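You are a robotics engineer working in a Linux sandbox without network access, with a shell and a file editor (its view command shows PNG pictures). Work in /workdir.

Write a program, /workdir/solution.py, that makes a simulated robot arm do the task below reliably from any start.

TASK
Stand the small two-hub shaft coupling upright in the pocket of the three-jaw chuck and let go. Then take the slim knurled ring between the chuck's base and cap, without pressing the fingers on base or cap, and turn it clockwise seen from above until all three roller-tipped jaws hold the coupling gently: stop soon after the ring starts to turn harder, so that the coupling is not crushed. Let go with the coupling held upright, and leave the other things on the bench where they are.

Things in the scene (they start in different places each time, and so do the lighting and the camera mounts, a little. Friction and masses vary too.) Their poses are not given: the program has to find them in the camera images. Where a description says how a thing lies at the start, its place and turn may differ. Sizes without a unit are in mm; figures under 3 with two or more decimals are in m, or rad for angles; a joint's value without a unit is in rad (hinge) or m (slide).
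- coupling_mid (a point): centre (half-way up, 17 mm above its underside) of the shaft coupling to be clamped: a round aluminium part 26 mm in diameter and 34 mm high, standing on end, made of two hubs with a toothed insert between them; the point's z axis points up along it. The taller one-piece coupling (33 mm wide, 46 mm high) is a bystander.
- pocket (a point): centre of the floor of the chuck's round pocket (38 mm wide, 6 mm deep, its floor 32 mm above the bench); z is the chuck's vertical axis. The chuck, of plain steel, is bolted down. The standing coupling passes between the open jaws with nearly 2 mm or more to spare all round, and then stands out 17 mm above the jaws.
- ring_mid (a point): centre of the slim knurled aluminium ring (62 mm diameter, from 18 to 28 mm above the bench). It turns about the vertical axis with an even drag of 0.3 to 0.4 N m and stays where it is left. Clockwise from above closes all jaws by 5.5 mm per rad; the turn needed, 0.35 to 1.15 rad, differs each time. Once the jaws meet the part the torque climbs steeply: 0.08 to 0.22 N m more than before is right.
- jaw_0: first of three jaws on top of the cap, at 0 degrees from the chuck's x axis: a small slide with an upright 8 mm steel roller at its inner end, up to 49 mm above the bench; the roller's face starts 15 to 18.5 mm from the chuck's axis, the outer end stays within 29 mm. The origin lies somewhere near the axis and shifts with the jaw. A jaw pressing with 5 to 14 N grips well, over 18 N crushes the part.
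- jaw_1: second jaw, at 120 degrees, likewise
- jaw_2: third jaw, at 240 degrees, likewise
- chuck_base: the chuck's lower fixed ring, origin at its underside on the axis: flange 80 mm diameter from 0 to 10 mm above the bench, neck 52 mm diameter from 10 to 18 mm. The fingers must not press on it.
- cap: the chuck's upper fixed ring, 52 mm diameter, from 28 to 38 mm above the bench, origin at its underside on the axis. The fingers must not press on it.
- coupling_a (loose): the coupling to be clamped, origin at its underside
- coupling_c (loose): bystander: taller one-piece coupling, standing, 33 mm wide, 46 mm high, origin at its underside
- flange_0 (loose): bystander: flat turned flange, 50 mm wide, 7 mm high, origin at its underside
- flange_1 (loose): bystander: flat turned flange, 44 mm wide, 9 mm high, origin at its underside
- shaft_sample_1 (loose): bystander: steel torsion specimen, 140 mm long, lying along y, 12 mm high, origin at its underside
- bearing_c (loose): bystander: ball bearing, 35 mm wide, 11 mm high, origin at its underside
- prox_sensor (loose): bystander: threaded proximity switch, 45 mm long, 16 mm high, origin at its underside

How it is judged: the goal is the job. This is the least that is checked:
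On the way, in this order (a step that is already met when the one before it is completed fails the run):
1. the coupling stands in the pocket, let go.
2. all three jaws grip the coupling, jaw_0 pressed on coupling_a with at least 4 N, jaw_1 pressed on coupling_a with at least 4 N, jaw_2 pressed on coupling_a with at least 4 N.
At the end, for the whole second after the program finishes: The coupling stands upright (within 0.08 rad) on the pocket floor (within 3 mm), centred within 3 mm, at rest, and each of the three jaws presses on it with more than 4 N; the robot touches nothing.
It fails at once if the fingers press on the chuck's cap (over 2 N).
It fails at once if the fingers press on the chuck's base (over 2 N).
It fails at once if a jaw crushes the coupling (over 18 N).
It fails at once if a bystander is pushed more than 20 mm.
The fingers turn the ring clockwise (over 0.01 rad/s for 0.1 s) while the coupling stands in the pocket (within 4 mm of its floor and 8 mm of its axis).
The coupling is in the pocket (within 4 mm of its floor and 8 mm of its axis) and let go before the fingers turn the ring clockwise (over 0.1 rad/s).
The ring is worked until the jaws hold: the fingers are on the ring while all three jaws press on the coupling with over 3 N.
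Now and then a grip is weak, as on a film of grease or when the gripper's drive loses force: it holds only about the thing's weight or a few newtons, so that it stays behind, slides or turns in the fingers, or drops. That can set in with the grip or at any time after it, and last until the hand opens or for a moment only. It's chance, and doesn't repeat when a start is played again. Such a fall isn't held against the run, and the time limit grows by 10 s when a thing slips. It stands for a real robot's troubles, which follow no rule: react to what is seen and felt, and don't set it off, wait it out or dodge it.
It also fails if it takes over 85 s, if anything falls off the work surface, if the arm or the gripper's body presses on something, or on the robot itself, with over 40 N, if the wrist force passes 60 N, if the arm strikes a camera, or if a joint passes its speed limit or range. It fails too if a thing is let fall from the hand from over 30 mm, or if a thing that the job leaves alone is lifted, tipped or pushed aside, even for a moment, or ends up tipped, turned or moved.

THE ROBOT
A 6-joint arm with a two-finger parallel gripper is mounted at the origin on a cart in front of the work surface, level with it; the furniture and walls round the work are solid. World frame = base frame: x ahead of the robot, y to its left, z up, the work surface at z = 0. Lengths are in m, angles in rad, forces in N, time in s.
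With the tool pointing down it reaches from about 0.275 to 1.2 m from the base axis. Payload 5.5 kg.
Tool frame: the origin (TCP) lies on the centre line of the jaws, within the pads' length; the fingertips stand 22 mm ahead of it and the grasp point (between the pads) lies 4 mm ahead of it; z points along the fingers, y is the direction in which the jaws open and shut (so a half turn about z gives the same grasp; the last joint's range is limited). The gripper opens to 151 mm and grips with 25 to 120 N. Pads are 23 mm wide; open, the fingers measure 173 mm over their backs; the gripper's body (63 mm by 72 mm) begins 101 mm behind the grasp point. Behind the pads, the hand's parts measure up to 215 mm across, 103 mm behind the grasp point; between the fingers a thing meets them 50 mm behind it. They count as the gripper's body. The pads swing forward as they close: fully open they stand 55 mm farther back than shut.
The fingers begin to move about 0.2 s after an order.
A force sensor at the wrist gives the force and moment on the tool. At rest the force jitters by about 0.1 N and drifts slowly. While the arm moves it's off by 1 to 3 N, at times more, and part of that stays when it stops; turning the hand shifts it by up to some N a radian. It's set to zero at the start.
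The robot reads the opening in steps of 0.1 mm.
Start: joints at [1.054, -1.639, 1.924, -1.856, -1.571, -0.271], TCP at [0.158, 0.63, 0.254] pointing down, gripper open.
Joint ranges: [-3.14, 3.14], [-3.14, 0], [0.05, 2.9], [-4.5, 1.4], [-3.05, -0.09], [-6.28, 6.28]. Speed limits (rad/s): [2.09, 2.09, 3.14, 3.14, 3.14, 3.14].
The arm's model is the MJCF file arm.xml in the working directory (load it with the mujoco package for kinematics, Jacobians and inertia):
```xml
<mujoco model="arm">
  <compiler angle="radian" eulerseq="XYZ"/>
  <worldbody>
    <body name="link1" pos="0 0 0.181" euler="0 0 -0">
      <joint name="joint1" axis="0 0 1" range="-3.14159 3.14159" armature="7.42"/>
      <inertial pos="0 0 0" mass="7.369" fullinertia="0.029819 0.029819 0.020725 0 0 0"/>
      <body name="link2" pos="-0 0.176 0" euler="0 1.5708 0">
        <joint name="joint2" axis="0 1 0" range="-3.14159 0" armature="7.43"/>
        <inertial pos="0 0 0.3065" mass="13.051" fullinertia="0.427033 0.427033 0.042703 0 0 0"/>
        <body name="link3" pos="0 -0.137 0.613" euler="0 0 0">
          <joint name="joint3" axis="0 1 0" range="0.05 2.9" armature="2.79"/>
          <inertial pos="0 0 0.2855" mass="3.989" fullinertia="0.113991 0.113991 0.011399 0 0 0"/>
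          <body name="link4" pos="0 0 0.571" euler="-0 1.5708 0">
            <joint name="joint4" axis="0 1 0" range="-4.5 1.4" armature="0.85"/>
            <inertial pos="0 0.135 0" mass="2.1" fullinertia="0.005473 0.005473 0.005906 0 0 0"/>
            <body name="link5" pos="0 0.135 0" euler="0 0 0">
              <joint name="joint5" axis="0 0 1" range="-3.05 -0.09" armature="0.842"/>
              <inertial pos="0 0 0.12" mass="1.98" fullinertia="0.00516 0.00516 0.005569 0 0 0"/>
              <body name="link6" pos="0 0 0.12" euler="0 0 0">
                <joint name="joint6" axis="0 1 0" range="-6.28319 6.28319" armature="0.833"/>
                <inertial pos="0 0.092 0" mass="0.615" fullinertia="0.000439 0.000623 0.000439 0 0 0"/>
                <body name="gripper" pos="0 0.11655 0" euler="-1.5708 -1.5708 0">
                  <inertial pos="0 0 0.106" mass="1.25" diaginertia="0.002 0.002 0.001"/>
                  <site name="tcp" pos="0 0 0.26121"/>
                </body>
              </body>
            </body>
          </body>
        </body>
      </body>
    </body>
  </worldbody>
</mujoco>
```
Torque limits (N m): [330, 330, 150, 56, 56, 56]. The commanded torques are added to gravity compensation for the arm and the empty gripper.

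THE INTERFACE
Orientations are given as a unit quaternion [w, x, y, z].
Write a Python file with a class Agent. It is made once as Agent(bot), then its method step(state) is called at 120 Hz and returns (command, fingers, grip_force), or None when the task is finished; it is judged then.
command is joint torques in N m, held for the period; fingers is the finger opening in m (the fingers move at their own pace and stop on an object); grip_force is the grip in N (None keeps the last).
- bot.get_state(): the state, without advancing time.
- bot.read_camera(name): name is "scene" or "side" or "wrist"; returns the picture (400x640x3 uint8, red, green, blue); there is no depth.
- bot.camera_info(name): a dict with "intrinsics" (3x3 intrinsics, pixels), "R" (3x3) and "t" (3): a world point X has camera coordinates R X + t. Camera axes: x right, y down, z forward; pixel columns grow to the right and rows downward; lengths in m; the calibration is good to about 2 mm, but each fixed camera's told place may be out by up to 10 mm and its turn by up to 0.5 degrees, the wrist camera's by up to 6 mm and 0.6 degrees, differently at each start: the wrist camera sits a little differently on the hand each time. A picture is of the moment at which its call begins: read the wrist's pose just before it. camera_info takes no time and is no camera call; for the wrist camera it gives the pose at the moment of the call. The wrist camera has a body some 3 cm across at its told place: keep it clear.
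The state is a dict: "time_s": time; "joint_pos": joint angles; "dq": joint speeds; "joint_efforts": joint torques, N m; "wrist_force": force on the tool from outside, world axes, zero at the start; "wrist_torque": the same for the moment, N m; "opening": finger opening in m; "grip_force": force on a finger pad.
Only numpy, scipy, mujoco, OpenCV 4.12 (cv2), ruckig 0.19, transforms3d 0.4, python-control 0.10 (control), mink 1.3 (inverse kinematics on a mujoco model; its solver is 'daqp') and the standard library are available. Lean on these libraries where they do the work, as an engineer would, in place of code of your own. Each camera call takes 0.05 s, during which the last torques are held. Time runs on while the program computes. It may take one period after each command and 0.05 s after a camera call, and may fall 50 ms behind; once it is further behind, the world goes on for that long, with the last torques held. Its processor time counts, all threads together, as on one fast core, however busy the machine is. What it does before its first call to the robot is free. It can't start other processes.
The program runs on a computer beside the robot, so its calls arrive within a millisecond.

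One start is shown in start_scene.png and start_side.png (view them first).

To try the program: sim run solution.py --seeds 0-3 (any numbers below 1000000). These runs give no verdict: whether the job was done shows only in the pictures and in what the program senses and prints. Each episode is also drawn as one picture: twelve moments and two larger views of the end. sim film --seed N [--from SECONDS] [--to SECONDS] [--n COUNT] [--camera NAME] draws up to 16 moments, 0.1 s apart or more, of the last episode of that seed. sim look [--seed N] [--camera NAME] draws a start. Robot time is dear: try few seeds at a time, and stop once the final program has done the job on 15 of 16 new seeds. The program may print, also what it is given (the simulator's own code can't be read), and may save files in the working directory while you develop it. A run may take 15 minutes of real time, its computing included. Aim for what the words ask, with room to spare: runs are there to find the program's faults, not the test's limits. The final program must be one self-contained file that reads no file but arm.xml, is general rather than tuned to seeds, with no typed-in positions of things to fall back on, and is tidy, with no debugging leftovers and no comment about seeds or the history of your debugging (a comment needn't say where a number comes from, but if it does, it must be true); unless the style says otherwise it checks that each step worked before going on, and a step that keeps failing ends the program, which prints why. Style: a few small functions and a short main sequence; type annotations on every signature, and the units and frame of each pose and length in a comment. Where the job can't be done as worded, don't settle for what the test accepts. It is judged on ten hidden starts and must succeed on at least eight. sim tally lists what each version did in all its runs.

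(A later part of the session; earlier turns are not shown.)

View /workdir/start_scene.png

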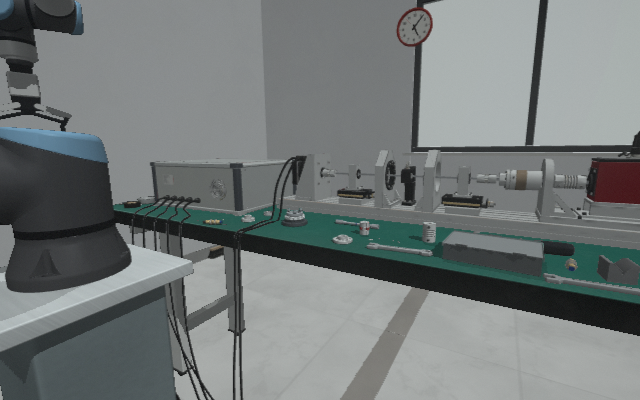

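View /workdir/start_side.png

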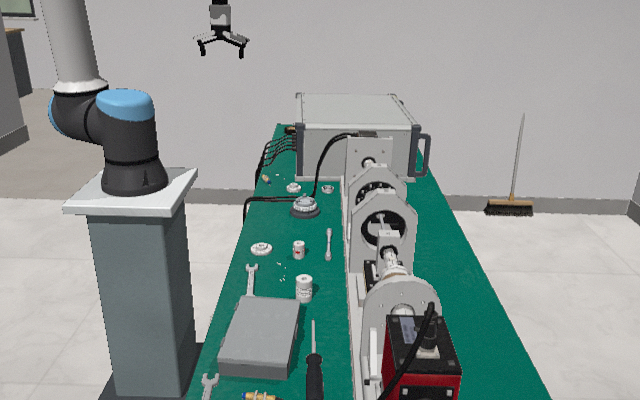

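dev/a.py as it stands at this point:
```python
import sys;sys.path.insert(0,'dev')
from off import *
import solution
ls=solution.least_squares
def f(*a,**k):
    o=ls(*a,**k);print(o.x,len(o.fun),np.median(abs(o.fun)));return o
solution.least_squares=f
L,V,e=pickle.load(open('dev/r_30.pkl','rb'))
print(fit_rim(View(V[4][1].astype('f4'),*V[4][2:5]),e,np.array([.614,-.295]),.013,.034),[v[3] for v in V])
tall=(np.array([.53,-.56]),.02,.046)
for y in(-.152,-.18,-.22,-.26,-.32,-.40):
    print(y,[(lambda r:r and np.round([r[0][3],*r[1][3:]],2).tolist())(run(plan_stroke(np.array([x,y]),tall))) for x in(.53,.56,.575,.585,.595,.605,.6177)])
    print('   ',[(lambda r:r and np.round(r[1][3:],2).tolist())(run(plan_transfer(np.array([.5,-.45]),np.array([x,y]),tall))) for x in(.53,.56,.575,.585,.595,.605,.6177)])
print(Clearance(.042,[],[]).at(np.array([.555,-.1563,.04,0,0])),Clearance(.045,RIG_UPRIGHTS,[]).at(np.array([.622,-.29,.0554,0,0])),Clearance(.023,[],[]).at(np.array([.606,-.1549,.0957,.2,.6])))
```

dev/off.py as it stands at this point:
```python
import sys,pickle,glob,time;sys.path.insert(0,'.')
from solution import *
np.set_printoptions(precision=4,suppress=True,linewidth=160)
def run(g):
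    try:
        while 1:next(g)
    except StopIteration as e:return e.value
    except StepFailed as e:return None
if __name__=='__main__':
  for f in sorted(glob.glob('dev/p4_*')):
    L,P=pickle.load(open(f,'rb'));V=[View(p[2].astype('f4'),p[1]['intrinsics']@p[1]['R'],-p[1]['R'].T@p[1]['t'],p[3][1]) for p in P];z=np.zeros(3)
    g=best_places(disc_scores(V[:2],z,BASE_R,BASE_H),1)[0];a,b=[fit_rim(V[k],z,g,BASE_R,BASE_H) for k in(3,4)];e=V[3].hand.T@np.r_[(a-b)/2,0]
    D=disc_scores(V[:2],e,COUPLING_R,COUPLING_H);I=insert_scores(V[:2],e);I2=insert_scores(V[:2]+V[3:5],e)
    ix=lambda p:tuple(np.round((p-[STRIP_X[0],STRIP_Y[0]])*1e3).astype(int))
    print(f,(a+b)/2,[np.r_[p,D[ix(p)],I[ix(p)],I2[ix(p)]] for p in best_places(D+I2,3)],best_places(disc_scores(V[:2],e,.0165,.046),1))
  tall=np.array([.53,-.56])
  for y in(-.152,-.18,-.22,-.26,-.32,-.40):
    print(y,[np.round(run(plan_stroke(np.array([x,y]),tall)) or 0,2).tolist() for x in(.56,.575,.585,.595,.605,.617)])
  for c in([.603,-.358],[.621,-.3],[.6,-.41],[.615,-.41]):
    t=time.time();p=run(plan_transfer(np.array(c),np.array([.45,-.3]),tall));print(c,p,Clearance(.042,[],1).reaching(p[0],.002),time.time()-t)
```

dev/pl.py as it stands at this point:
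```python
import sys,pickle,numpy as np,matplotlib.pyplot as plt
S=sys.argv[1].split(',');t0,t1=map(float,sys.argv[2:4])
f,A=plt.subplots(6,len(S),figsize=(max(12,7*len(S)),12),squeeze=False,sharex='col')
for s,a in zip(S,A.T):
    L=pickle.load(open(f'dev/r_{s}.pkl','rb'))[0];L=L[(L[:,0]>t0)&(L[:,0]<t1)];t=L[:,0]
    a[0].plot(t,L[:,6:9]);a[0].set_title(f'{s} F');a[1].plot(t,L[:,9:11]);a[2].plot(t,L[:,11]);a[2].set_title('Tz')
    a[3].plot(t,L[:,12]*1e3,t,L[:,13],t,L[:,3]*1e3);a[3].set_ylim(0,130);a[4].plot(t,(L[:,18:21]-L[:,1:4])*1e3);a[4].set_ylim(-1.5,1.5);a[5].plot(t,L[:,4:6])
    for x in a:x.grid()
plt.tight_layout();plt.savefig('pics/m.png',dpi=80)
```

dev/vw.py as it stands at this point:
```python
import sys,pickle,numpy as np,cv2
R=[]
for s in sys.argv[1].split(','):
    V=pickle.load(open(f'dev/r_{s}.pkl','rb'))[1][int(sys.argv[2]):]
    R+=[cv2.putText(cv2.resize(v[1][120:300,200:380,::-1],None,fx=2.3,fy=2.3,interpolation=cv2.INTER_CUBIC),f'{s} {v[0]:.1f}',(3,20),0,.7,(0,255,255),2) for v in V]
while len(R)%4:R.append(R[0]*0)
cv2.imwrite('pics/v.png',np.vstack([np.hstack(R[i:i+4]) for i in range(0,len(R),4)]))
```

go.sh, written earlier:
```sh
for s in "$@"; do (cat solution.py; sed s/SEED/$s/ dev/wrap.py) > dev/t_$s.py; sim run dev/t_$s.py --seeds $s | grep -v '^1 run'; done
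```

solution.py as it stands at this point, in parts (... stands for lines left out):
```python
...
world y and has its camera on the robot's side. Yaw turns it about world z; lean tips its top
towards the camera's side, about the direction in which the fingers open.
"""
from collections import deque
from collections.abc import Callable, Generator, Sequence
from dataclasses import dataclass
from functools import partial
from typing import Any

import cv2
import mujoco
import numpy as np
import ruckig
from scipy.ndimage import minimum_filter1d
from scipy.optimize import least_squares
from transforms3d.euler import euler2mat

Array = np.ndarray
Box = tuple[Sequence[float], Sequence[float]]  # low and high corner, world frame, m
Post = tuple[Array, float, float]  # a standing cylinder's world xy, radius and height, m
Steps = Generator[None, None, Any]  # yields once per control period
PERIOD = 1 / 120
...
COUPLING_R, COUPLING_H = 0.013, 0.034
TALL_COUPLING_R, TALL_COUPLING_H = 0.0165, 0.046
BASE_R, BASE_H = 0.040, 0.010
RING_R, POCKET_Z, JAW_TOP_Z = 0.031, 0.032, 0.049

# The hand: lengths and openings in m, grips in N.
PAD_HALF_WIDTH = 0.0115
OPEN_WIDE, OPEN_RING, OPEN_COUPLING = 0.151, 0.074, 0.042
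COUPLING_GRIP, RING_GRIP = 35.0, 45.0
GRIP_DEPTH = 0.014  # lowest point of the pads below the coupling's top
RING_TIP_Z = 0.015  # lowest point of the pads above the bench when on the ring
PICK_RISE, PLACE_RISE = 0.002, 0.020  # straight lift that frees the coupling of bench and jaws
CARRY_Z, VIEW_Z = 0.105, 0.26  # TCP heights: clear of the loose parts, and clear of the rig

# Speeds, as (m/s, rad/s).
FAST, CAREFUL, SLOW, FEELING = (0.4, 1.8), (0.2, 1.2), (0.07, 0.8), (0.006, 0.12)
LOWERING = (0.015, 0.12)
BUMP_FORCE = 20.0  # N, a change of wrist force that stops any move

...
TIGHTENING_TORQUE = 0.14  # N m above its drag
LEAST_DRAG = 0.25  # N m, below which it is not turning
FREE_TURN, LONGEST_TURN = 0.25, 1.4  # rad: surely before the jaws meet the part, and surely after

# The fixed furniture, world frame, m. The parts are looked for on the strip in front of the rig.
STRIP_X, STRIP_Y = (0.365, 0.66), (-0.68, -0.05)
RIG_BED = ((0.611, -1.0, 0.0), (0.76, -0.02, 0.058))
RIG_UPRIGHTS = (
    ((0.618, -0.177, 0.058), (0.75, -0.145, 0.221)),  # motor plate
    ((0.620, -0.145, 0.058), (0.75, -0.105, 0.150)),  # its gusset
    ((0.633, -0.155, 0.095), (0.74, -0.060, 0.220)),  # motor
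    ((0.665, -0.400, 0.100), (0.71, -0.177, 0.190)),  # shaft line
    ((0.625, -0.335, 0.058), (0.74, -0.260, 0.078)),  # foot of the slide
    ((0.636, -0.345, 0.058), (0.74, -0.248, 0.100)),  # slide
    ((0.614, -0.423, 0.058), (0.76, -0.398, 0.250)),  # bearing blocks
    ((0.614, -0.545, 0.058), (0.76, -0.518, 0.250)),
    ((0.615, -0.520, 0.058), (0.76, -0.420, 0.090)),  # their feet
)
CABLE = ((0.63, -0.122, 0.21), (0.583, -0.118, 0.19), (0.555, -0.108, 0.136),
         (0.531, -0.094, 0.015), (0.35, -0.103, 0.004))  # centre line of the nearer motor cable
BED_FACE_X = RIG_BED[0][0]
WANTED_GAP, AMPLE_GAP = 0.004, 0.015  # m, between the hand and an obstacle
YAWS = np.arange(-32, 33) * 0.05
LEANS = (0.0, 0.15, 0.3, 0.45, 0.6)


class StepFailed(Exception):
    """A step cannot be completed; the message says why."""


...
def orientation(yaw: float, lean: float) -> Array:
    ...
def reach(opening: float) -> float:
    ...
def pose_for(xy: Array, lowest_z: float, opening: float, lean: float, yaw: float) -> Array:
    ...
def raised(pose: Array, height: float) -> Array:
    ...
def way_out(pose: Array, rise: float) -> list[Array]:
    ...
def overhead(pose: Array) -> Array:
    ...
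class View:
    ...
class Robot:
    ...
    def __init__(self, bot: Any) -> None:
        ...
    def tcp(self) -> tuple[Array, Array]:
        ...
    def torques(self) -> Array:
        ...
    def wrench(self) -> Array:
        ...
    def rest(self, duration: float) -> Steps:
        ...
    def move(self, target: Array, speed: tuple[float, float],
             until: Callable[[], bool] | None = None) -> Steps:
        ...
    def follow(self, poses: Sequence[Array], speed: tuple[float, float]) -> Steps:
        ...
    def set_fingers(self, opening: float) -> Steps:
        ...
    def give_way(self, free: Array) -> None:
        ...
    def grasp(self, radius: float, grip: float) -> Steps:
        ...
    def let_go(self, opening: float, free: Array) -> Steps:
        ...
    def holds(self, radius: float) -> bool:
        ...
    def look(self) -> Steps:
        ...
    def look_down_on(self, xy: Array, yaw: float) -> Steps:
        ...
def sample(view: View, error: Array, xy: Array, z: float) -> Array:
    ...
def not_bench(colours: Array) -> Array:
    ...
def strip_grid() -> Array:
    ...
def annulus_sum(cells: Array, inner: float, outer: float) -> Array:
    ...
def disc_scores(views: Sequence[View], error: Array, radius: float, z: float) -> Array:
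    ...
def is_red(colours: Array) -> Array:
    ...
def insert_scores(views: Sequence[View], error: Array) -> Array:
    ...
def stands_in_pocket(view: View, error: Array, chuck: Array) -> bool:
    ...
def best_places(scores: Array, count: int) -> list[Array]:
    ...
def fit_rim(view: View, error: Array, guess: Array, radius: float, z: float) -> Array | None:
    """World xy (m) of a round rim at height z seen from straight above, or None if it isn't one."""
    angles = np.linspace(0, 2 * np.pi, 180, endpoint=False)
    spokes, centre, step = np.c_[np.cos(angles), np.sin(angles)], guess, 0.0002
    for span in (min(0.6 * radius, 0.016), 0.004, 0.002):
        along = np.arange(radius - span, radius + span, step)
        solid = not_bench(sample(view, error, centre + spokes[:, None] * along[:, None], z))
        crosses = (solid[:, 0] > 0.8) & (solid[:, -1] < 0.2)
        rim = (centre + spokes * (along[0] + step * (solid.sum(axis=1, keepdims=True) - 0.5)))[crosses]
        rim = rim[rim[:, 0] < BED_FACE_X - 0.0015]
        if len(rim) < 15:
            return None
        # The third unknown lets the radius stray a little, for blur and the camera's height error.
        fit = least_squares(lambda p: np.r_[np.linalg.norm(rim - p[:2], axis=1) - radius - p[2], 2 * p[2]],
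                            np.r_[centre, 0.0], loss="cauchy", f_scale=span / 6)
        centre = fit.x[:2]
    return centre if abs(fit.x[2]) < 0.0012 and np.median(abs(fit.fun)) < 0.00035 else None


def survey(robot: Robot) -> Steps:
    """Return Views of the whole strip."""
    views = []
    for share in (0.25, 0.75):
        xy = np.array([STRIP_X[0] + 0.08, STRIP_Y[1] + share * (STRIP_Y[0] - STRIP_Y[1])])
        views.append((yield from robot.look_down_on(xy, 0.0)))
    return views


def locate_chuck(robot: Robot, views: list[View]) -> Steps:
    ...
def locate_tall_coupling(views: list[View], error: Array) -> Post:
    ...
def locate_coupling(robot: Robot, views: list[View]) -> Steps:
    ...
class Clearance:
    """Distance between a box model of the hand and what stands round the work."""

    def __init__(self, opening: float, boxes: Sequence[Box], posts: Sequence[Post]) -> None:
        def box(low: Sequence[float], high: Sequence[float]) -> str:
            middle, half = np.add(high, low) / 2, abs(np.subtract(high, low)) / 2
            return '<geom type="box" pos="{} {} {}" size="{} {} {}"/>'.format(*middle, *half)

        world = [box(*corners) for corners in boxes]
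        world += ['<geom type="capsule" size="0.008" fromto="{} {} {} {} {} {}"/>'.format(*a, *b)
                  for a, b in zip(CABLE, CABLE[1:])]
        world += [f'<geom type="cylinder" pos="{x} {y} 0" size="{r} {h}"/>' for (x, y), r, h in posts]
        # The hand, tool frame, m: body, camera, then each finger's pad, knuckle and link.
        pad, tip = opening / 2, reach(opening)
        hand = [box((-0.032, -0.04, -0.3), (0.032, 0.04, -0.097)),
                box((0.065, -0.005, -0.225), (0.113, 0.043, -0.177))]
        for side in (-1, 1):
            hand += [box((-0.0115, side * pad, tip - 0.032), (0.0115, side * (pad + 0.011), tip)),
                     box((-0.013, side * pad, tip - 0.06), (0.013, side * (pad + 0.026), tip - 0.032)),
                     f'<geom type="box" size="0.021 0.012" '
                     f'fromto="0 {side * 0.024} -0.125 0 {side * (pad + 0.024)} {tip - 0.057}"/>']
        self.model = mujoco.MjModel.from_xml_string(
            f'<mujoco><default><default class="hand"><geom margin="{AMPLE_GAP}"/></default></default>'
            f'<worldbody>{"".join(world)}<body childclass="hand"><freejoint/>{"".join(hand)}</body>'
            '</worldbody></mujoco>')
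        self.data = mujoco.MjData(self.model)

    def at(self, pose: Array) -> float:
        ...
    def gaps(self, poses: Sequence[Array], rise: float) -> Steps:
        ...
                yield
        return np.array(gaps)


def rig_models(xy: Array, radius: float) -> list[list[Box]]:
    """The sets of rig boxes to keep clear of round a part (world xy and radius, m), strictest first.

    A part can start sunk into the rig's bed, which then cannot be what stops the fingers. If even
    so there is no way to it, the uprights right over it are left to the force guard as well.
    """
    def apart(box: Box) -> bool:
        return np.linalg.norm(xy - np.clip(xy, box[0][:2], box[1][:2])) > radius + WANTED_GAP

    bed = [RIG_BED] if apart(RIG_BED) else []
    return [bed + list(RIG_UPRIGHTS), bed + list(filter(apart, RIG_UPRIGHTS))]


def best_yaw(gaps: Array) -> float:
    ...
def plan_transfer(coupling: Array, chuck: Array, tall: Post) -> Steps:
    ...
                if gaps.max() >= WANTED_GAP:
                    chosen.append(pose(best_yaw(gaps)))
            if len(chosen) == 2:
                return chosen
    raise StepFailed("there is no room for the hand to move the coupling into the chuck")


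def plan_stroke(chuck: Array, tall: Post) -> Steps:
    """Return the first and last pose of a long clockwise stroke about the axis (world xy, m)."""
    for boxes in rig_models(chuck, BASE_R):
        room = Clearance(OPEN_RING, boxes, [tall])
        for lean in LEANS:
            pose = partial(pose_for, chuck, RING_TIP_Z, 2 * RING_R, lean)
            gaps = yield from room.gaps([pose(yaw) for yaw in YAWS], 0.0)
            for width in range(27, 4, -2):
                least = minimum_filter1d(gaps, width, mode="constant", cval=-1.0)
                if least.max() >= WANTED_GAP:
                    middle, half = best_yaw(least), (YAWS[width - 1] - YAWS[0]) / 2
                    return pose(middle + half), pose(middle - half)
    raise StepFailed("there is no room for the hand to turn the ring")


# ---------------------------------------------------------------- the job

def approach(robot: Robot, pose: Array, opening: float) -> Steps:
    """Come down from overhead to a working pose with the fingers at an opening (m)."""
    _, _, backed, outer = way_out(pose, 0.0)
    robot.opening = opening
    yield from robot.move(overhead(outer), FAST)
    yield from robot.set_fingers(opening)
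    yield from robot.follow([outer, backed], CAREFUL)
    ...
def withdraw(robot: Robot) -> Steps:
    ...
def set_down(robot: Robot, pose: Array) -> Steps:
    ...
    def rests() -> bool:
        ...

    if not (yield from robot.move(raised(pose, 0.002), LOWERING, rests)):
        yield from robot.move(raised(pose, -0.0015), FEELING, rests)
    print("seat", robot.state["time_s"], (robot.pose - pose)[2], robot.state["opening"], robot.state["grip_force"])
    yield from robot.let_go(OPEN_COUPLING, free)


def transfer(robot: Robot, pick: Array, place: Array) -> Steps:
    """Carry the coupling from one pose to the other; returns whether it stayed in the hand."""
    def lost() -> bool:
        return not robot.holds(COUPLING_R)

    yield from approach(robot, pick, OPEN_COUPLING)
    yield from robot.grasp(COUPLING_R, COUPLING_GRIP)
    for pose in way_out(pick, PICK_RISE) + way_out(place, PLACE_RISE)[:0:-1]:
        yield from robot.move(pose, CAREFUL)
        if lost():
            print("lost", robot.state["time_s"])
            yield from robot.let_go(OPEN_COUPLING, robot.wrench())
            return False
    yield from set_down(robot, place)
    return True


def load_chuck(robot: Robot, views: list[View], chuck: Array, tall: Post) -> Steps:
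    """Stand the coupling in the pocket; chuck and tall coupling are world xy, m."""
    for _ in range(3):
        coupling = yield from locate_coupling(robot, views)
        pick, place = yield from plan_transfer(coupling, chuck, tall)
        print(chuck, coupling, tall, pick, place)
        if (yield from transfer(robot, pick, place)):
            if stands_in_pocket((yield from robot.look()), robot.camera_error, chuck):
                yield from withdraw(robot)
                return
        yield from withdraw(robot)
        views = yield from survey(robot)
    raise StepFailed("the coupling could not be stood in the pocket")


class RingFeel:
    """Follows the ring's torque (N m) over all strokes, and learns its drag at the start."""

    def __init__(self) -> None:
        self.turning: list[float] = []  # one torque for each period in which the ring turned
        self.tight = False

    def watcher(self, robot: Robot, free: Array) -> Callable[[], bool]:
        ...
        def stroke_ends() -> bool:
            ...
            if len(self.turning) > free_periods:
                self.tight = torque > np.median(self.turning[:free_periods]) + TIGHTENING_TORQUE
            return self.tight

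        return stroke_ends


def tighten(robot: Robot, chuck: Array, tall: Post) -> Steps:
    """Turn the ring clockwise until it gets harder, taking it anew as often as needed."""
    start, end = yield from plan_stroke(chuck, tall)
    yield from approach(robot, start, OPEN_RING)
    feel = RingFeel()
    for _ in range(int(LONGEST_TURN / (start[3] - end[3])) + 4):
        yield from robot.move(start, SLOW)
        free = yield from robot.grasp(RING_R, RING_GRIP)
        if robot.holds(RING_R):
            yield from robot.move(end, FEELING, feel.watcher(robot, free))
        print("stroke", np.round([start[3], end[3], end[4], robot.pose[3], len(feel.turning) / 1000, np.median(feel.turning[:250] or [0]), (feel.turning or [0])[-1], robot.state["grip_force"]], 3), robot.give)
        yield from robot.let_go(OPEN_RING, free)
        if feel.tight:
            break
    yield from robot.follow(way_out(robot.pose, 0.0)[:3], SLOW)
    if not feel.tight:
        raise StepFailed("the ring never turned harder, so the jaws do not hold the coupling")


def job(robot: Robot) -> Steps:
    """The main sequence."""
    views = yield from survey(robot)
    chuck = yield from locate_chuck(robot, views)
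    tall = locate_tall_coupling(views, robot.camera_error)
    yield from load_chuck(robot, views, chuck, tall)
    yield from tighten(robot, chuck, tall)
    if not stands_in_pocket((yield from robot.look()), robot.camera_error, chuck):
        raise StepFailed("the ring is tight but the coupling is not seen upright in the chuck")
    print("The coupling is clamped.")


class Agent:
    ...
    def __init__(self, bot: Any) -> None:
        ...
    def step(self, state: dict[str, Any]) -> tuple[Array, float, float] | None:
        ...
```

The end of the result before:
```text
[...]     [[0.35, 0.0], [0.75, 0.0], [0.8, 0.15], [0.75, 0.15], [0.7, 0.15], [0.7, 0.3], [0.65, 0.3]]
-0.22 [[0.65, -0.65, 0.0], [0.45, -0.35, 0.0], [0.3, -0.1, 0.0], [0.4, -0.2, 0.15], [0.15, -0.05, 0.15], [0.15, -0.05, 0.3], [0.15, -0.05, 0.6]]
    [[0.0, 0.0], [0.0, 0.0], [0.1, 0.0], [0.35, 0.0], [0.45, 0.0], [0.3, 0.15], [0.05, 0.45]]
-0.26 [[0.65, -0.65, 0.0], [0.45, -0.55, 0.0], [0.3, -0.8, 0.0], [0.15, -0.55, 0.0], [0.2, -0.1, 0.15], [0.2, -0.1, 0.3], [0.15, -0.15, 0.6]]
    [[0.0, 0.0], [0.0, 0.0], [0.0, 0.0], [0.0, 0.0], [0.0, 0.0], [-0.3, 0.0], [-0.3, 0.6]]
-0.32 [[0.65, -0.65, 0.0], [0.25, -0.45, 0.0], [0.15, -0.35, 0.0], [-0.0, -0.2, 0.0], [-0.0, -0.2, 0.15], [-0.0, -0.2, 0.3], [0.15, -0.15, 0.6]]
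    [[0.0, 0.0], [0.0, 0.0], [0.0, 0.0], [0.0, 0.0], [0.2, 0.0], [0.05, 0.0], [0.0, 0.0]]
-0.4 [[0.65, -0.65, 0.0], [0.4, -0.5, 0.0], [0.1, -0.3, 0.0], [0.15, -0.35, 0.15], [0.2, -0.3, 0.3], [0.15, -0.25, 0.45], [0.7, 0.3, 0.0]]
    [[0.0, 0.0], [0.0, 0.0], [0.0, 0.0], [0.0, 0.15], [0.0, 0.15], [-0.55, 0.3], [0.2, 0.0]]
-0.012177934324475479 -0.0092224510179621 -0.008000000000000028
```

```bash
cd /workdir; python - <<'E'
s=open('solution.py').read()
def between(a,b,new):
    global s
    i=s.index(a);j=s.index(b,i);s=s[:i]+new+s[j:]
between('RIG_UPRIGHTS = (','    ((0.625, -0.335','''MOTOR_MOUNT = (((0.618, -0.177, 0.058), (0.75, -0.145, 0.221)),
               ((0.620, -0.145, 0.058), (0.75, -0.105, 0.150)))
RIG_UPRIGHTS = (
    ((0.633, -0.155, 0.095), (0.74, -0.060, 0.220)),  # motor
    ((0.673, -0.240, 0.125), (0.71, -0.177, 0.165)),  # its shaft
    ((0.665, -0.315, 0.100), (0.71, -0.275, 0.190)),  # post on the slide
''')
s=s.replace('size="0.008"','size="0.005"')
s=s.replace("return [bed + list(RIG_UPRIGHTS), bed + list(filter(apart, RIG_UPRIGHTS))]","return [[*bed, *RIG_UPRIGHTS, *mount] for mount in (MOTOR_MOUNT, filter(apart, MOTOR_MOUNT))]")
s=s.replace("""    A part can start sunk into the rig's bed, which then cannot be what stops the fingers. If even
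    so there is no way to it, the uprights right over it are left to the force guard as well.""","""    A part can start sunk into the rig's bed, even under the motor mount. These two are drawn but
    offer no resistance, so where they cover the part they are left to the force guard.""")
between("        rim = rim[rim[:, 0] <","def survey","""        rim = rim[rim[:, 0] < BED_FACE_X - 0.0015]
        in_sight = np.sum(centre[0] + radius * spokes[:, 0] < BED_FACE_X - 0.0015)
        if len(rim) < 12:
            return None
        # The third unknown lets the radius stray a little, for blur and the camera's height error.
        fit = least_squares(lambda p: np.linalg.norm(rim - p[:2], axis=1) - radius - p[2], np.r_[centre, 0.0],
                            bounds=np.outer([-1, 1], [np.inf, np.inf, 0.03 * radius]), loss="cauchy", f_scale=span / 6)
        centre = fit.x[:2]
    return centre if np.sum(abs(fit.fun) < 0.0005) > 0.6 * in_sight else None


""")
open('solution.py','w').write(s)
E
python dev/a.py; cat > dev/b.py <<'E'
import sys;sys.path.insert(0,'dev')
from off import *
for f in sorted(glob.glob('dev/p4_*')):
    L,P=pickle.load(open(f,'rb'));V=[View(p[2].astype('f4'),p[1]['intrinsics']@p[1]['R'],-p[1]['R'].T@p[1]['t'],p[3][1]) for p in P];z=np.zeros(3)
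    print([fit_rim(V[k],z,V[k].centre[:2],r,h) for k,r,h in((2,.013,.034),(5,.013,.034),(3,.04,.01),(4,.04,.01))])
E
python dev/b.py
```

```text
[ 0.6192 -0.2951  0.0004] 76 0.000188048311604011
[ 0.6192 -0.2951  0.0004] 54 0.0001889985811431178
[ 0.6193 -0.2951  0.0004] 48 0.00015717416342504178
[ 0.6193 -0.2951] [array([ 0.445 , -0.2075,  0.4608]), array([ 0.445 , -0.5226,  0.4609]), array([ 0.43  , -0.326 ,  0.4608]), array([ 0.43  , -0.326 ,  0.4608]), array([ 0.6141, -0.298 ,  0.4608]), array([ 0.615 , -0.272 ,  0.4609]), array([ 0.598 , -0.318 ,  0.4609])]
-0.152 [[0.85, 0.55, 0.0], [0.8, 0.6, 0.3], [1.0, 0.7, 0.45], [1.55, 1.35, 0.45], [1.25, 0.95, 0.3], None, None]
    [[0.55, 0.0], [0.8, 0.15], [0.75, 0.3], [0.7, 0.45], [1.05, 0.3], [1.05, 0.3], [0.95, 0.45]]
-0.18 [[1.15, 0.25, 0.0], [0.65, 0.45, 0.15], [0.8, 0.4, 0.45], [0.7, 0.5, 0.45], [0.6, 0.4, 0.45], None, None]
    [[0.3, 0.0], [0.7, 0.0], [0.75, 0.15], [0.75, 0.15], [0.65, 0.15], [0.65, 0.3], [0.75, 0.3]]
-0.22 [[0.65, -0.65, 0.0], [0.45, -0.35, 0.0], [0.3, -0.1, 0.0], [0.4, -0.2, 0.15], [0.15, -0.05, 0.15], [0.15, -0.05, 0.3], [0.15, -0.05, 0.6]]
    [[0.0, 0.0], [0.0, 0.0], [0.1, 0.0], [0.35, 0.0], [0.45, 0.0], [0.3, 0.15], [0.05, 0.45]]
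-0.26 [[0.65, -0.65, 0.0], [0.45, -0.55, 0.0], [0.3, -0.8, 0.0], [0.15, -0.55, 0.0], [0.2, -0.1, 0.15], [0.2, -0.1, 0.3], [0.15, -0.15, 0.6]]
    [[0.0, 0.0], [0.0, 0.0], [0.0, 0.0], [0.0, 0.0], [0.0, 0.0], [-0.3, 0.0], [-0.3, 0.6]]
-0.32 [[0.65, -0.65, 0.0], [0.25, -0.45, 0.0], [0.15, -0.35, 0.0], [-0.0, -0.2, 0.0], [-0.0, -0.2, 0.15], [-0.0, -0.2, 0.3], [0.15, -0.15, 0.6]]
    [[0.0, 0.0], [0.0, 0.0], [0.0, 0.0], [0.0, 0.0], [0.2, 0.0], [0.05, 0.0], None]
-0.4 [[0.65, -0.65, 0.0], [0.4, -0.5, 0.0], [0.1, -0.3, 0.0], [0.15, -0.35, 0.15], [0.2, -0.3, 0.3], [0.15, -0.25, 0.45], None]
    [[0.0, 0.0], [0.0, 0.0], [0.0, 0.0], [0.0, 0.15], [0.0, 0.15], [-0.55, 0.3], None]
-0.00917793432447548 -0.0092224510179621 -0.005000000000000028
[array([ 0.5417, -0.4005]), array([ 0.5466, -0.4034]), array([ 0.4342, -0.2018]), array([ 0.4395, -0.2047])]
[array([ 0.5602, -0.3657]), array([ 0.5605, -0.3695]), array([ 0.6175, -0.1504]), array([ 0.6178, -0.1542])]
[array([ 0.4665, -0.4087]), array([ 0.4567, -0.4077]), array([ 0.5772, -0.4135]), array([ 0.5671, -0.4123])]
[array([ 0.4508, -0.4274]), array([ 0.454 , -0.4256]), array([ 0.4472, -0.2793]), array([ 0.4504, -0.2776])]
[None, None, array([ 0.4318, -0.3252]), array([ 0.4298, -0.3238])]
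[array([ 0.603 , -0.3606]), array([ 0.604 , -0.3568]), array([ 0.4607, -0.3379]), array([ 0.4622, -0.3337])]
```

```bash
cd /workdir; cat > dev/a.py <<'E'
import sys;sys.path.insert(0,'dev')
from off import *
xy=np.array([.6177,-.1524]);R=Clearance(OPEN_RING,rig_models(xy,.04)[1],[])
for lean in(.15,.3,.45,.6,.75):
  o=[]
  for yaw in np.arange(.4,1.9,.15):
    p=pose_for(xy,.015,.062,lean,yaw);g=run(R.gaps([p],0))[0];a=R.at(p);c=R.data.contact
    o.append(f'{yaw:.2f}:{g*1e3:.0f}/{a*1e3:.0f}{c.geom[c.dist.argmin()].tolist() if len(c.dist) else ""}')
  print(lean,*o)
E
python dev/a.py; python -c "
import pickle,cv2
L,P=pickle.load(open('dev/p4_539879.pkl','rb'));L,Q=pickle.load(open('dev/p2_539879.pkl','rb'))
import numpy as np
cv2.imwrite('pics/m.png',np.hstack([cv2.resize(P[7][2][135:225,270:360,::-1],(720,720),interpolation=2),cv2.resize(Q[1][2][30:250,250:470,::-1],(720,720),interpolation=2)]))"
```

View /workdir/pics/m.png

```text
0.15 0.40:-18/-5[8, 12] 0.55:-12/-7[8, 12] 0.70:-6/-5[8, 12] 0.85:-7/-7[0, 12] 1.00:-13/-9[0, 12] 1.15:-94/-11[0, 12] 1.30:-20/-13[0, 12] 1.45:-22/-16[0, 12] 1.60:-19/-19[0, 12] 1.75:-25/-25[0, 16]
0.3 0.40:-11/-4[10, 19] 0.55:-7/-3[10, 19] 0.70:-6/1[10, 19] 0.85:-2/2[10, 19] 1.00:-6/3[10, 19] 1.15:-12/2[1, 16] 1.30:-17/-2[1, 16] 1.45:-22/-4[1, 16] 1.60:-36/-6[1, 16] 1.75:-33/-14[0, 16]
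0.45 0.40:-12/-4[10, 19] 0.55:-27/-3[10, 19] 0.70:-5/0[10, 19] 0.85:-56/1[10, 19] 1.00:3/8[4, 16] 1.15:-6/8[1, 16] 1.30:-216/-216[4, 12] 1.45:-20/-3[1, 16] 1.60:-27/-7[1, 16] 1.75:-35/-10[1, 16]
0.6 0.40:-9/-6[10, 19] 0.55:-38/-3[10, 19] 0.70:-1/-1[10, 19] 0.85:-59/-0[4, 16] 1.00:-34/-1[4, 16] 1.15:-100/-2[4, 16] 1.30:-8/3[4, 16] 1.45:-154/-1[4, 12] 1.60:-27/-6[1, 16] 1.75:-71/-19[2, 12]
0.75 0.40:-7/-4[10, 19] 0.55:-4/-4[10, 19] 0.70:5/5[10, 19] 0.85:-51/-3[4, 16] 1.00:-13/-6[4, 16] 1.15:-61/-10[4, 16] 1.30:-17/-13[4, 16] 1.45:-18/-10[4, 12] 1.60:-46/-14[4, 12] 1.75:-80/-80[2, 13]
```

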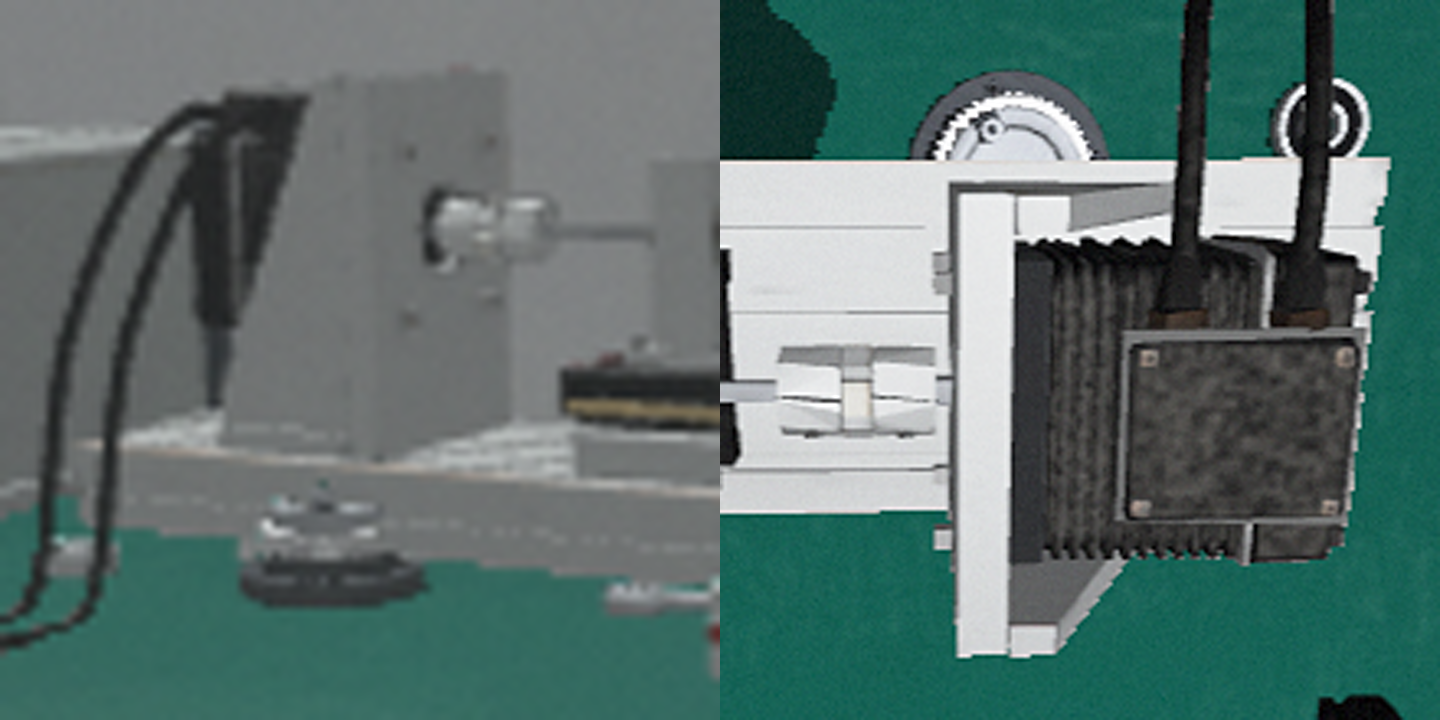

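```bash
cd /workdir; python - <<'E'
s=open('solution.py').read()
s=s.replace("""        world = [box(*corners) for corners in boxes]
""","""        # The rig goes in as meshes, since box-to-box contacts misjudge gaps.
        corners = [" ".join(map(str, np.ravel(list(product(*zip(low, high)))))) for low, high in boxes]
        meshes = [f'<mesh name="rig{i}" vertex="{points}"/>' for i, points in enumerate(corners)]
        world = [f'<geom type="mesh" mesh="rig{i}"/>' for i in range(len(boxes))]
""").replace("from typing","from itertools import product\nfrom typing")
s=s.replace("""            f'<worldbody>{"".join(world)}<body childclass="hand"><freejoint/>{"".join(hand)}</body>'
            '</worldbody></mujoco>')""","""            f'<asset>{"".join(meshes)}</asset><worldbody>{"".join(world)}'
            f'<body childclass="hand"><freejoint/>{"".join(hand)}</body></worldbody></mujoco>')""")
s=s.replace("WANTED_GAP, AMPLE_GAP = 0.004","WANTED_GAP, AMPLE_GAP = 0.002").replace('size="0.005"','size="0.004"').replace("LEANS = (0.0, 0.15, 0.3, 0.45, 0.6)","LEANS = np.arange(7) * 0.1")
open('solution.py','w').write(s)
E
sed -i 's/in(.15,.3,.45,.6,.75)/in(.2,.3,.4,.5,.6)/' dev/a.py; cat >> dev/a.py <<'E'
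tall=(np.array([.53,-.56]),.02,.046)
for y in(-.1524,-.18,-.22,-.26,-.32,-.40):
    t=time.time()
    print(y,[(lambda r:r and np.round([r[0][3],*r[1][3:]],2).tolist())(run(plan_stroke(np.array([x,y]),tall))) for x in(.53,.56,.575,.585,.595,.605,.6177)],time.time()-t)
    print('   ',[(lambda r:r and np.round(r[1][3:],2).tolist())(run(plan_transfer(np.array([.5,-.45]),np.array([x,y]),tall))) for x in(.53,.56,.575,.585,.595,.605,.6177)])
E
python dev/a.py
```

```text
0.2 0.40:-9/-5[8, 12] 0.55:-6/-3[8, 12] 0.70:-7/1[12, 0] 0.85:-5/-1[12, 0] 1.00:-11/-3[12, 0] 1.15:-16/-5[12, 0] 1.30:-20/-7[12, 0] 1.45:-22/-10[12, 0] 1.60:-25/-13[12, 0] 1.75:-21/-21[16, 0]
0.3 0.40:-10/-3[10, 19] 0.55:-6/-2[10, 19] 0.70:-5/2[10, 19] 0.85:-1/3[10, 19] 1.00:-6/4[10, 19] 1.15:-12/2[16, 1] 1.30:-17/-2[16, 1] 1.45:-22/-4[16, 1] 1.60:-26/-6[16, 1] 1.75:-32/-14[16, 0]
0.4 0.40:-11/-5[10, 19] 0.55:-7/-2[10, 19] 0.70:-3/1[10, 19] 0.85:2/3[10, 19] 1.00:0/8[10, 19] 1.15:-8/6[16, 1] 1.30:-14/0[16, 1] 1.45:-21/-4[16, 1] 1.60:-27/-7[16, 1] 1.75:-34/-10[16, 1]
0.5 0.40:-5/-3[10, 19] 0.55:-6/-2[10, 19] 0.70:-3/1[10, 19] 0.85:-2/3[16, 4] 1.00:-3/4[16, 4] 1.15:-2/7[16, 4] 1.30:-12/4[16, 1] 1.45:-20/-2[16, 1] 1.60:-27/-7[16, 1] 1.75:-37/-11[16, 1]
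0.6 0.40:-8/-5[10, 19] 0.55:-4/-2[10, 19] 0.70:0/0[10, 19] 0.85:-3/-0[16, 4] 1.00:-9/-1[16, 4] 1.15:-8/-2[16, 4] 1.30:-8/3[16, 4] 1.45:-18/-1[12, 4] 1.60:-27/-6[16, 1] 1.75:-39/-19[12, 2]
-0.1524 [[1.5, 0.4, 0.0], [0.85, 0.55, 0.3], [1.0, 0.7, 0.4], [0.95, 0.65, 0.5], [0.9, 0.7, 0.5], [0.9, 0.7, 0.6], None] 3.5495412349700928
    [[0.5, 0.0], [0.8, 0.1], [0.8, 0.2], [0.8, 0.3], [1.05, 0.2], [1.05, 0.3], [0.95, 0.4]]
-0.18 [[1.55, 0.25, 0.0], [0.7, 0.5, 0.1], [1.05, 0.65, 0.1], [0.9, 0.7, 0.1], [0.55, 0.35, 0.4], [0.5, 0.3, 0.5], [0.45, 0.25, 0.6]] 2.52489972114563
    [[0.3, 0.0], [0.7, 0.0], [0.65, 0.0], [0.7, 0.1], [0.7, 0.2], [0.5, 0.2], [0.75, 0.3]]
-0.22 [[0.65, -0.65, 0.0], [0.65, -0.45, 0.0], [0.4, -0.2, 0.0], [0.2, -0.1, 0.0], [0.15, -0.05, 0.1], [0.2, -0.1, 0.3], [0.15, -0.05, 0.5]] 1.4492740631103516
    [[0.0, 0.0], [0.0, 0.0], [0.1, 0.0], [0.35, 0.0], [0.45, 0.0], [-1.55, 0.0], [0.15, 0.3]]
-0.26 [[0.65, -0.65, 0.0], [0.65, -0.65, 0.0], [0.35, -0.95, 0.0], [0.25, -0.85, 0.0], [0.1, -0.7, 0.0], [-0.1, -0.3, 0.0], [0.1, -0.1, 0.4]] 0.8726315498352051
    [[0.0, 0.0], [0.0, 0.0], [0.0, 0.0], [0.0, 0.0], [0.0, 0.0], [-0.15, 0.0], [-0.35, 0.0]]
-0.32 [[0.65, -0.65, 0.0], [0.65, -0.65, 0.0], [0.8, -0.4, 0.0], [0.05, -0.25, 0.0], [-0.0, -0.2, 0.1], [0.05, -0.25, 0.3], [0.05, -0.15, 0.5]] 1.2528932094573975
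    [[0.0, 0.0], [0.0, 0.0], [0.0, 0.0], [0.0, 0.0], [0.2, 0.0], [0.05, 0.0], [0.2, 0.5]]
-0.4 [[0.65, -0.65, 0.0], [0.4, -0.6, 0.0], [0.15, -0.45, 0.0], [0.15, -0.45, 0.1], [0.1, -0.4, 0.2], [0.05, -0.35, 0.3], [-0.0, -0.2, 0.5]] 1.6651642322540283
    [[0.0, 0.0], [0.0, 0.0], [0.0, 0.0], [0.0, 0.1], [-0.15, 0.2], [-0.55, 0.3], [-0.8, 0.4]]
```

```bash
cd /workdir; python - <<'E'
s=open('solution.py').read()
def between(a,b,new):
    global s
    i=s.index(a);j=s.index(b,i);s=s[:i]+new+s[j:]
between('def plan_stroke','# ---------------------------------------------------------------- the job','''def plan_stroke(chuck: Array, tall: Post) -> Steps:
    """Return poses on the ring (axis in world xy, m): to come and go by, and a stroke's two ends."""
    for boxes in rig_models(chuck, BASE_R):
        room = Clearance(OPEN_RING, boxes, [tall])
        for lean in LEANS:
            pose = partial(pose_for, chuck, RING_TIP_Z, 2 * RING_R, lean)
            coming = yield from room.gaps([pose(yaw) for yaw in YAWS], 0.0)
            turning = [room.at(pose(yaw)) for yaw in YAWS]
            for width in range(27, 4, -2):
                least = minimum_filter1d(turning, width, mode="constant", cval=-1.0)
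                least = np.minimum(least, maximum_filter1d(coming, width))
                if least.max() >= WANTED_GAP:
                    middle, half = best_yaw(least), (YAWS[width - 1] - YAWS[0]) / 2
                    entry = best_yaw(np.where(abs(YAWS - middle) < half + 0.01, coming, -1.0))
                    return pose(entry), pose(middle + half), pose(middle - half)
    raise StepFailed("there is no room for the hand to turn the ring")


''')
s=s.replace("import minimum_filter1d","import maximum_filter1d, minimum_filter1d")
s=s.replace("0.002, 0.020  #","0.002, 0.030  #").replace("= 0.105, 0.26","= 0.106, 0.26")
between('def transfer(','class RingFeel','''def transfer(robot: Robot, pick: Array, place: Array) -> Steps:
    """Carry the coupling from one pose to the other; returns whether it stayed in the hand."""
    yield from approach(robot, pick, OPEN_COUPLING)
    yield from robot.grasp(COUPLING_R, COUPLING_GRIP)
    for pose in way_out(pick, PICK_RISE) + way_out(place, PLACE_RISE)[:0:-1]:
        yield from robot.move(pose, CAREFUL)
        if not robot.holds(COUPLING_R):
            print("The coupling slipped out of the fingers.")
            yield from robot.let_go(OPEN_COUPLING, robot.wrench())
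            return False
    yield from set_down(robot, place)
    return True


def load_chuck(robot: Robot, views: list[View], chuck: Array, tall: Post) -> Steps:
    """Stand the coupling in the pocket of the chuck (world xy, m), ending overhead."""
    for _ in range(3):
        coupling = yield from locate_coupling(robot, views)
        pick, place = yield from plan_transfer(coupling, chuck, tall)
        print(chuck, coupling, pick[3:], place[3:])  # DEV
        if (yield from transfer(robot, pick, place)):
            view = yield from robot.look()
            yield from withdraw(robot)
        else:  # it may still have dropped into the pocket
            yield from withdraw(robot)
            view = yield from robot.look_down_on(chuck - [0.17, 0.0], 0.0)
        if stands_in_pocket(view, robot.camera_error, chuck):
            return
        views = yield from survey(robot)
    raise StepFailed("the coupling could not be stood in the pocket")


''')
s=s.replace('''def tighten(robot: Robot, chuck: Array, tall: Post) -> Steps:
    """Turn the ring clockwise until it gets harder, taking it anew as often as needed."""
    start, end = yield from plan_stroke(chuck, tall)
    yield from approach(robot, start,''','''def tighten(robot: Robot, entry: Array, start: Array, end: Array) -> Steps:
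    """Turn the ring in strokes from the start pose to the end pose until it gets harder."""
    yield from approach(robot, entry,''')
s=s.replace("way_out(robot.pose, 0.0)[:3], SLOW","way_out(entry, 0.0)[:3], SLOW")
s=s.replace('''    yield from load_chuck(robot, views, chuck, tall)
    yield from tighten(robot, chuck, tall)''','''    ring_poses = yield from plan_stroke(chuck, tall)
    yield from load_chuck(robot, views, chuck, tall)
    yield from tighten(robot, *ring_poses)''')
import re
s=re.sub(r'(\n *print\("(pocket|seat|stroke)".*)',r'\1  # DEV',s)
open('solution.py','w').write(s)
E
bash dev/go.sh 0 30 9; python dev/pl.py 0,30 12 90; python dev/vw.py 0,30,9 5
```

View /workdir/pics/m.png

```text
seed 0: ran (48.48 s, 0.27 s of it while the program computed)
  peaks (forces smoothed over 0.04 s; joint_speed as a share of its limit): {'wrist_N': 6.69, 'joint_speed': 0.68}
  printed:
    [ 0.6176 -0.1523] [ 0.5603 -0.3676] [0.  0.4] [0.95 0.4 ]
    seat 23.7667 0.0 0.022713 35.511207059025764
    pocket 260 [0.0118 0.0131 0.0145]
    stroke [ 1.2    0.8    0.4    1.007  0.194  0.313  0.251 47.968] [-0.0003 -0.0003  0.0007]
    stroke [ 1.2    0.8    0.4    0.986  0.409  0.333  0.251 47.973] [-0.0003 -0.0003  0.0006]
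    stroke [ 1.2    0.8    0.4    1.014  0.597  0.333  0.475 48.051] [-0.0003 -0.0003  0.0007]
    pocket 250 [0.0117 0.013  0.0142]
    The coupling is clamped.
seed 0 drawn, picture: /workdir/pics/film_22_0.png
seed 30: ran (40.38 s, 0.2 s of it while the program computed)
  peaks (forces smoothed over 0.04 s; joint_speed as a share of its limit): {'wrist_N': 6.74, 'joint_speed': 0.65}
  printed:
    [ 0.4308 -0.3245] [ 0.6193 -0.295 ] [0.  0.3] [0.  0.3]
    seat 21.675 0.0 0.022826 35.467505156993866
    pocket 306 [0.0111 0.0121 0.0136]
    stroke [ 0.65  -0.65   0.    -0.062  0.714  0.39   0.53  48.047] [ 0.     -0.      0.0007]
    pocket 147 [0.0111 0.0124 0.0135]
    The coupling is clamped.
seed 30 drawn, picture: /workdir/pics/film_23_30.png
seed 9: ran (41.91 s, 0.26 s of it while the program computed)
  peaks (forces smoothed over 0.04 s; joint_speed as a share of its limit): {'wrist_N': 6.33, 'joint_speed': 0.62}
  printed:
    [ 0.4809 -0.2402] [ 0.6084 -0.2962] [0.  0.2] [0.  0.2]
    seat 21.3667 -4.999999999999449e-05 0.022938999999999998 35.4799810051918
    pocket 179 [0.0092 0.0103 0.0113]
    stroke [ 0.65  -0.65   0.    -0.257  0.909  0.38   0.52  48.117] [0.     0.0001 0.0007]
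    pocket 91 [0.0106 0.0112 0.0118]
    The coupling is clamped.
seed 9 drawn, picture: /workdir/pics/film_24_9.png
```

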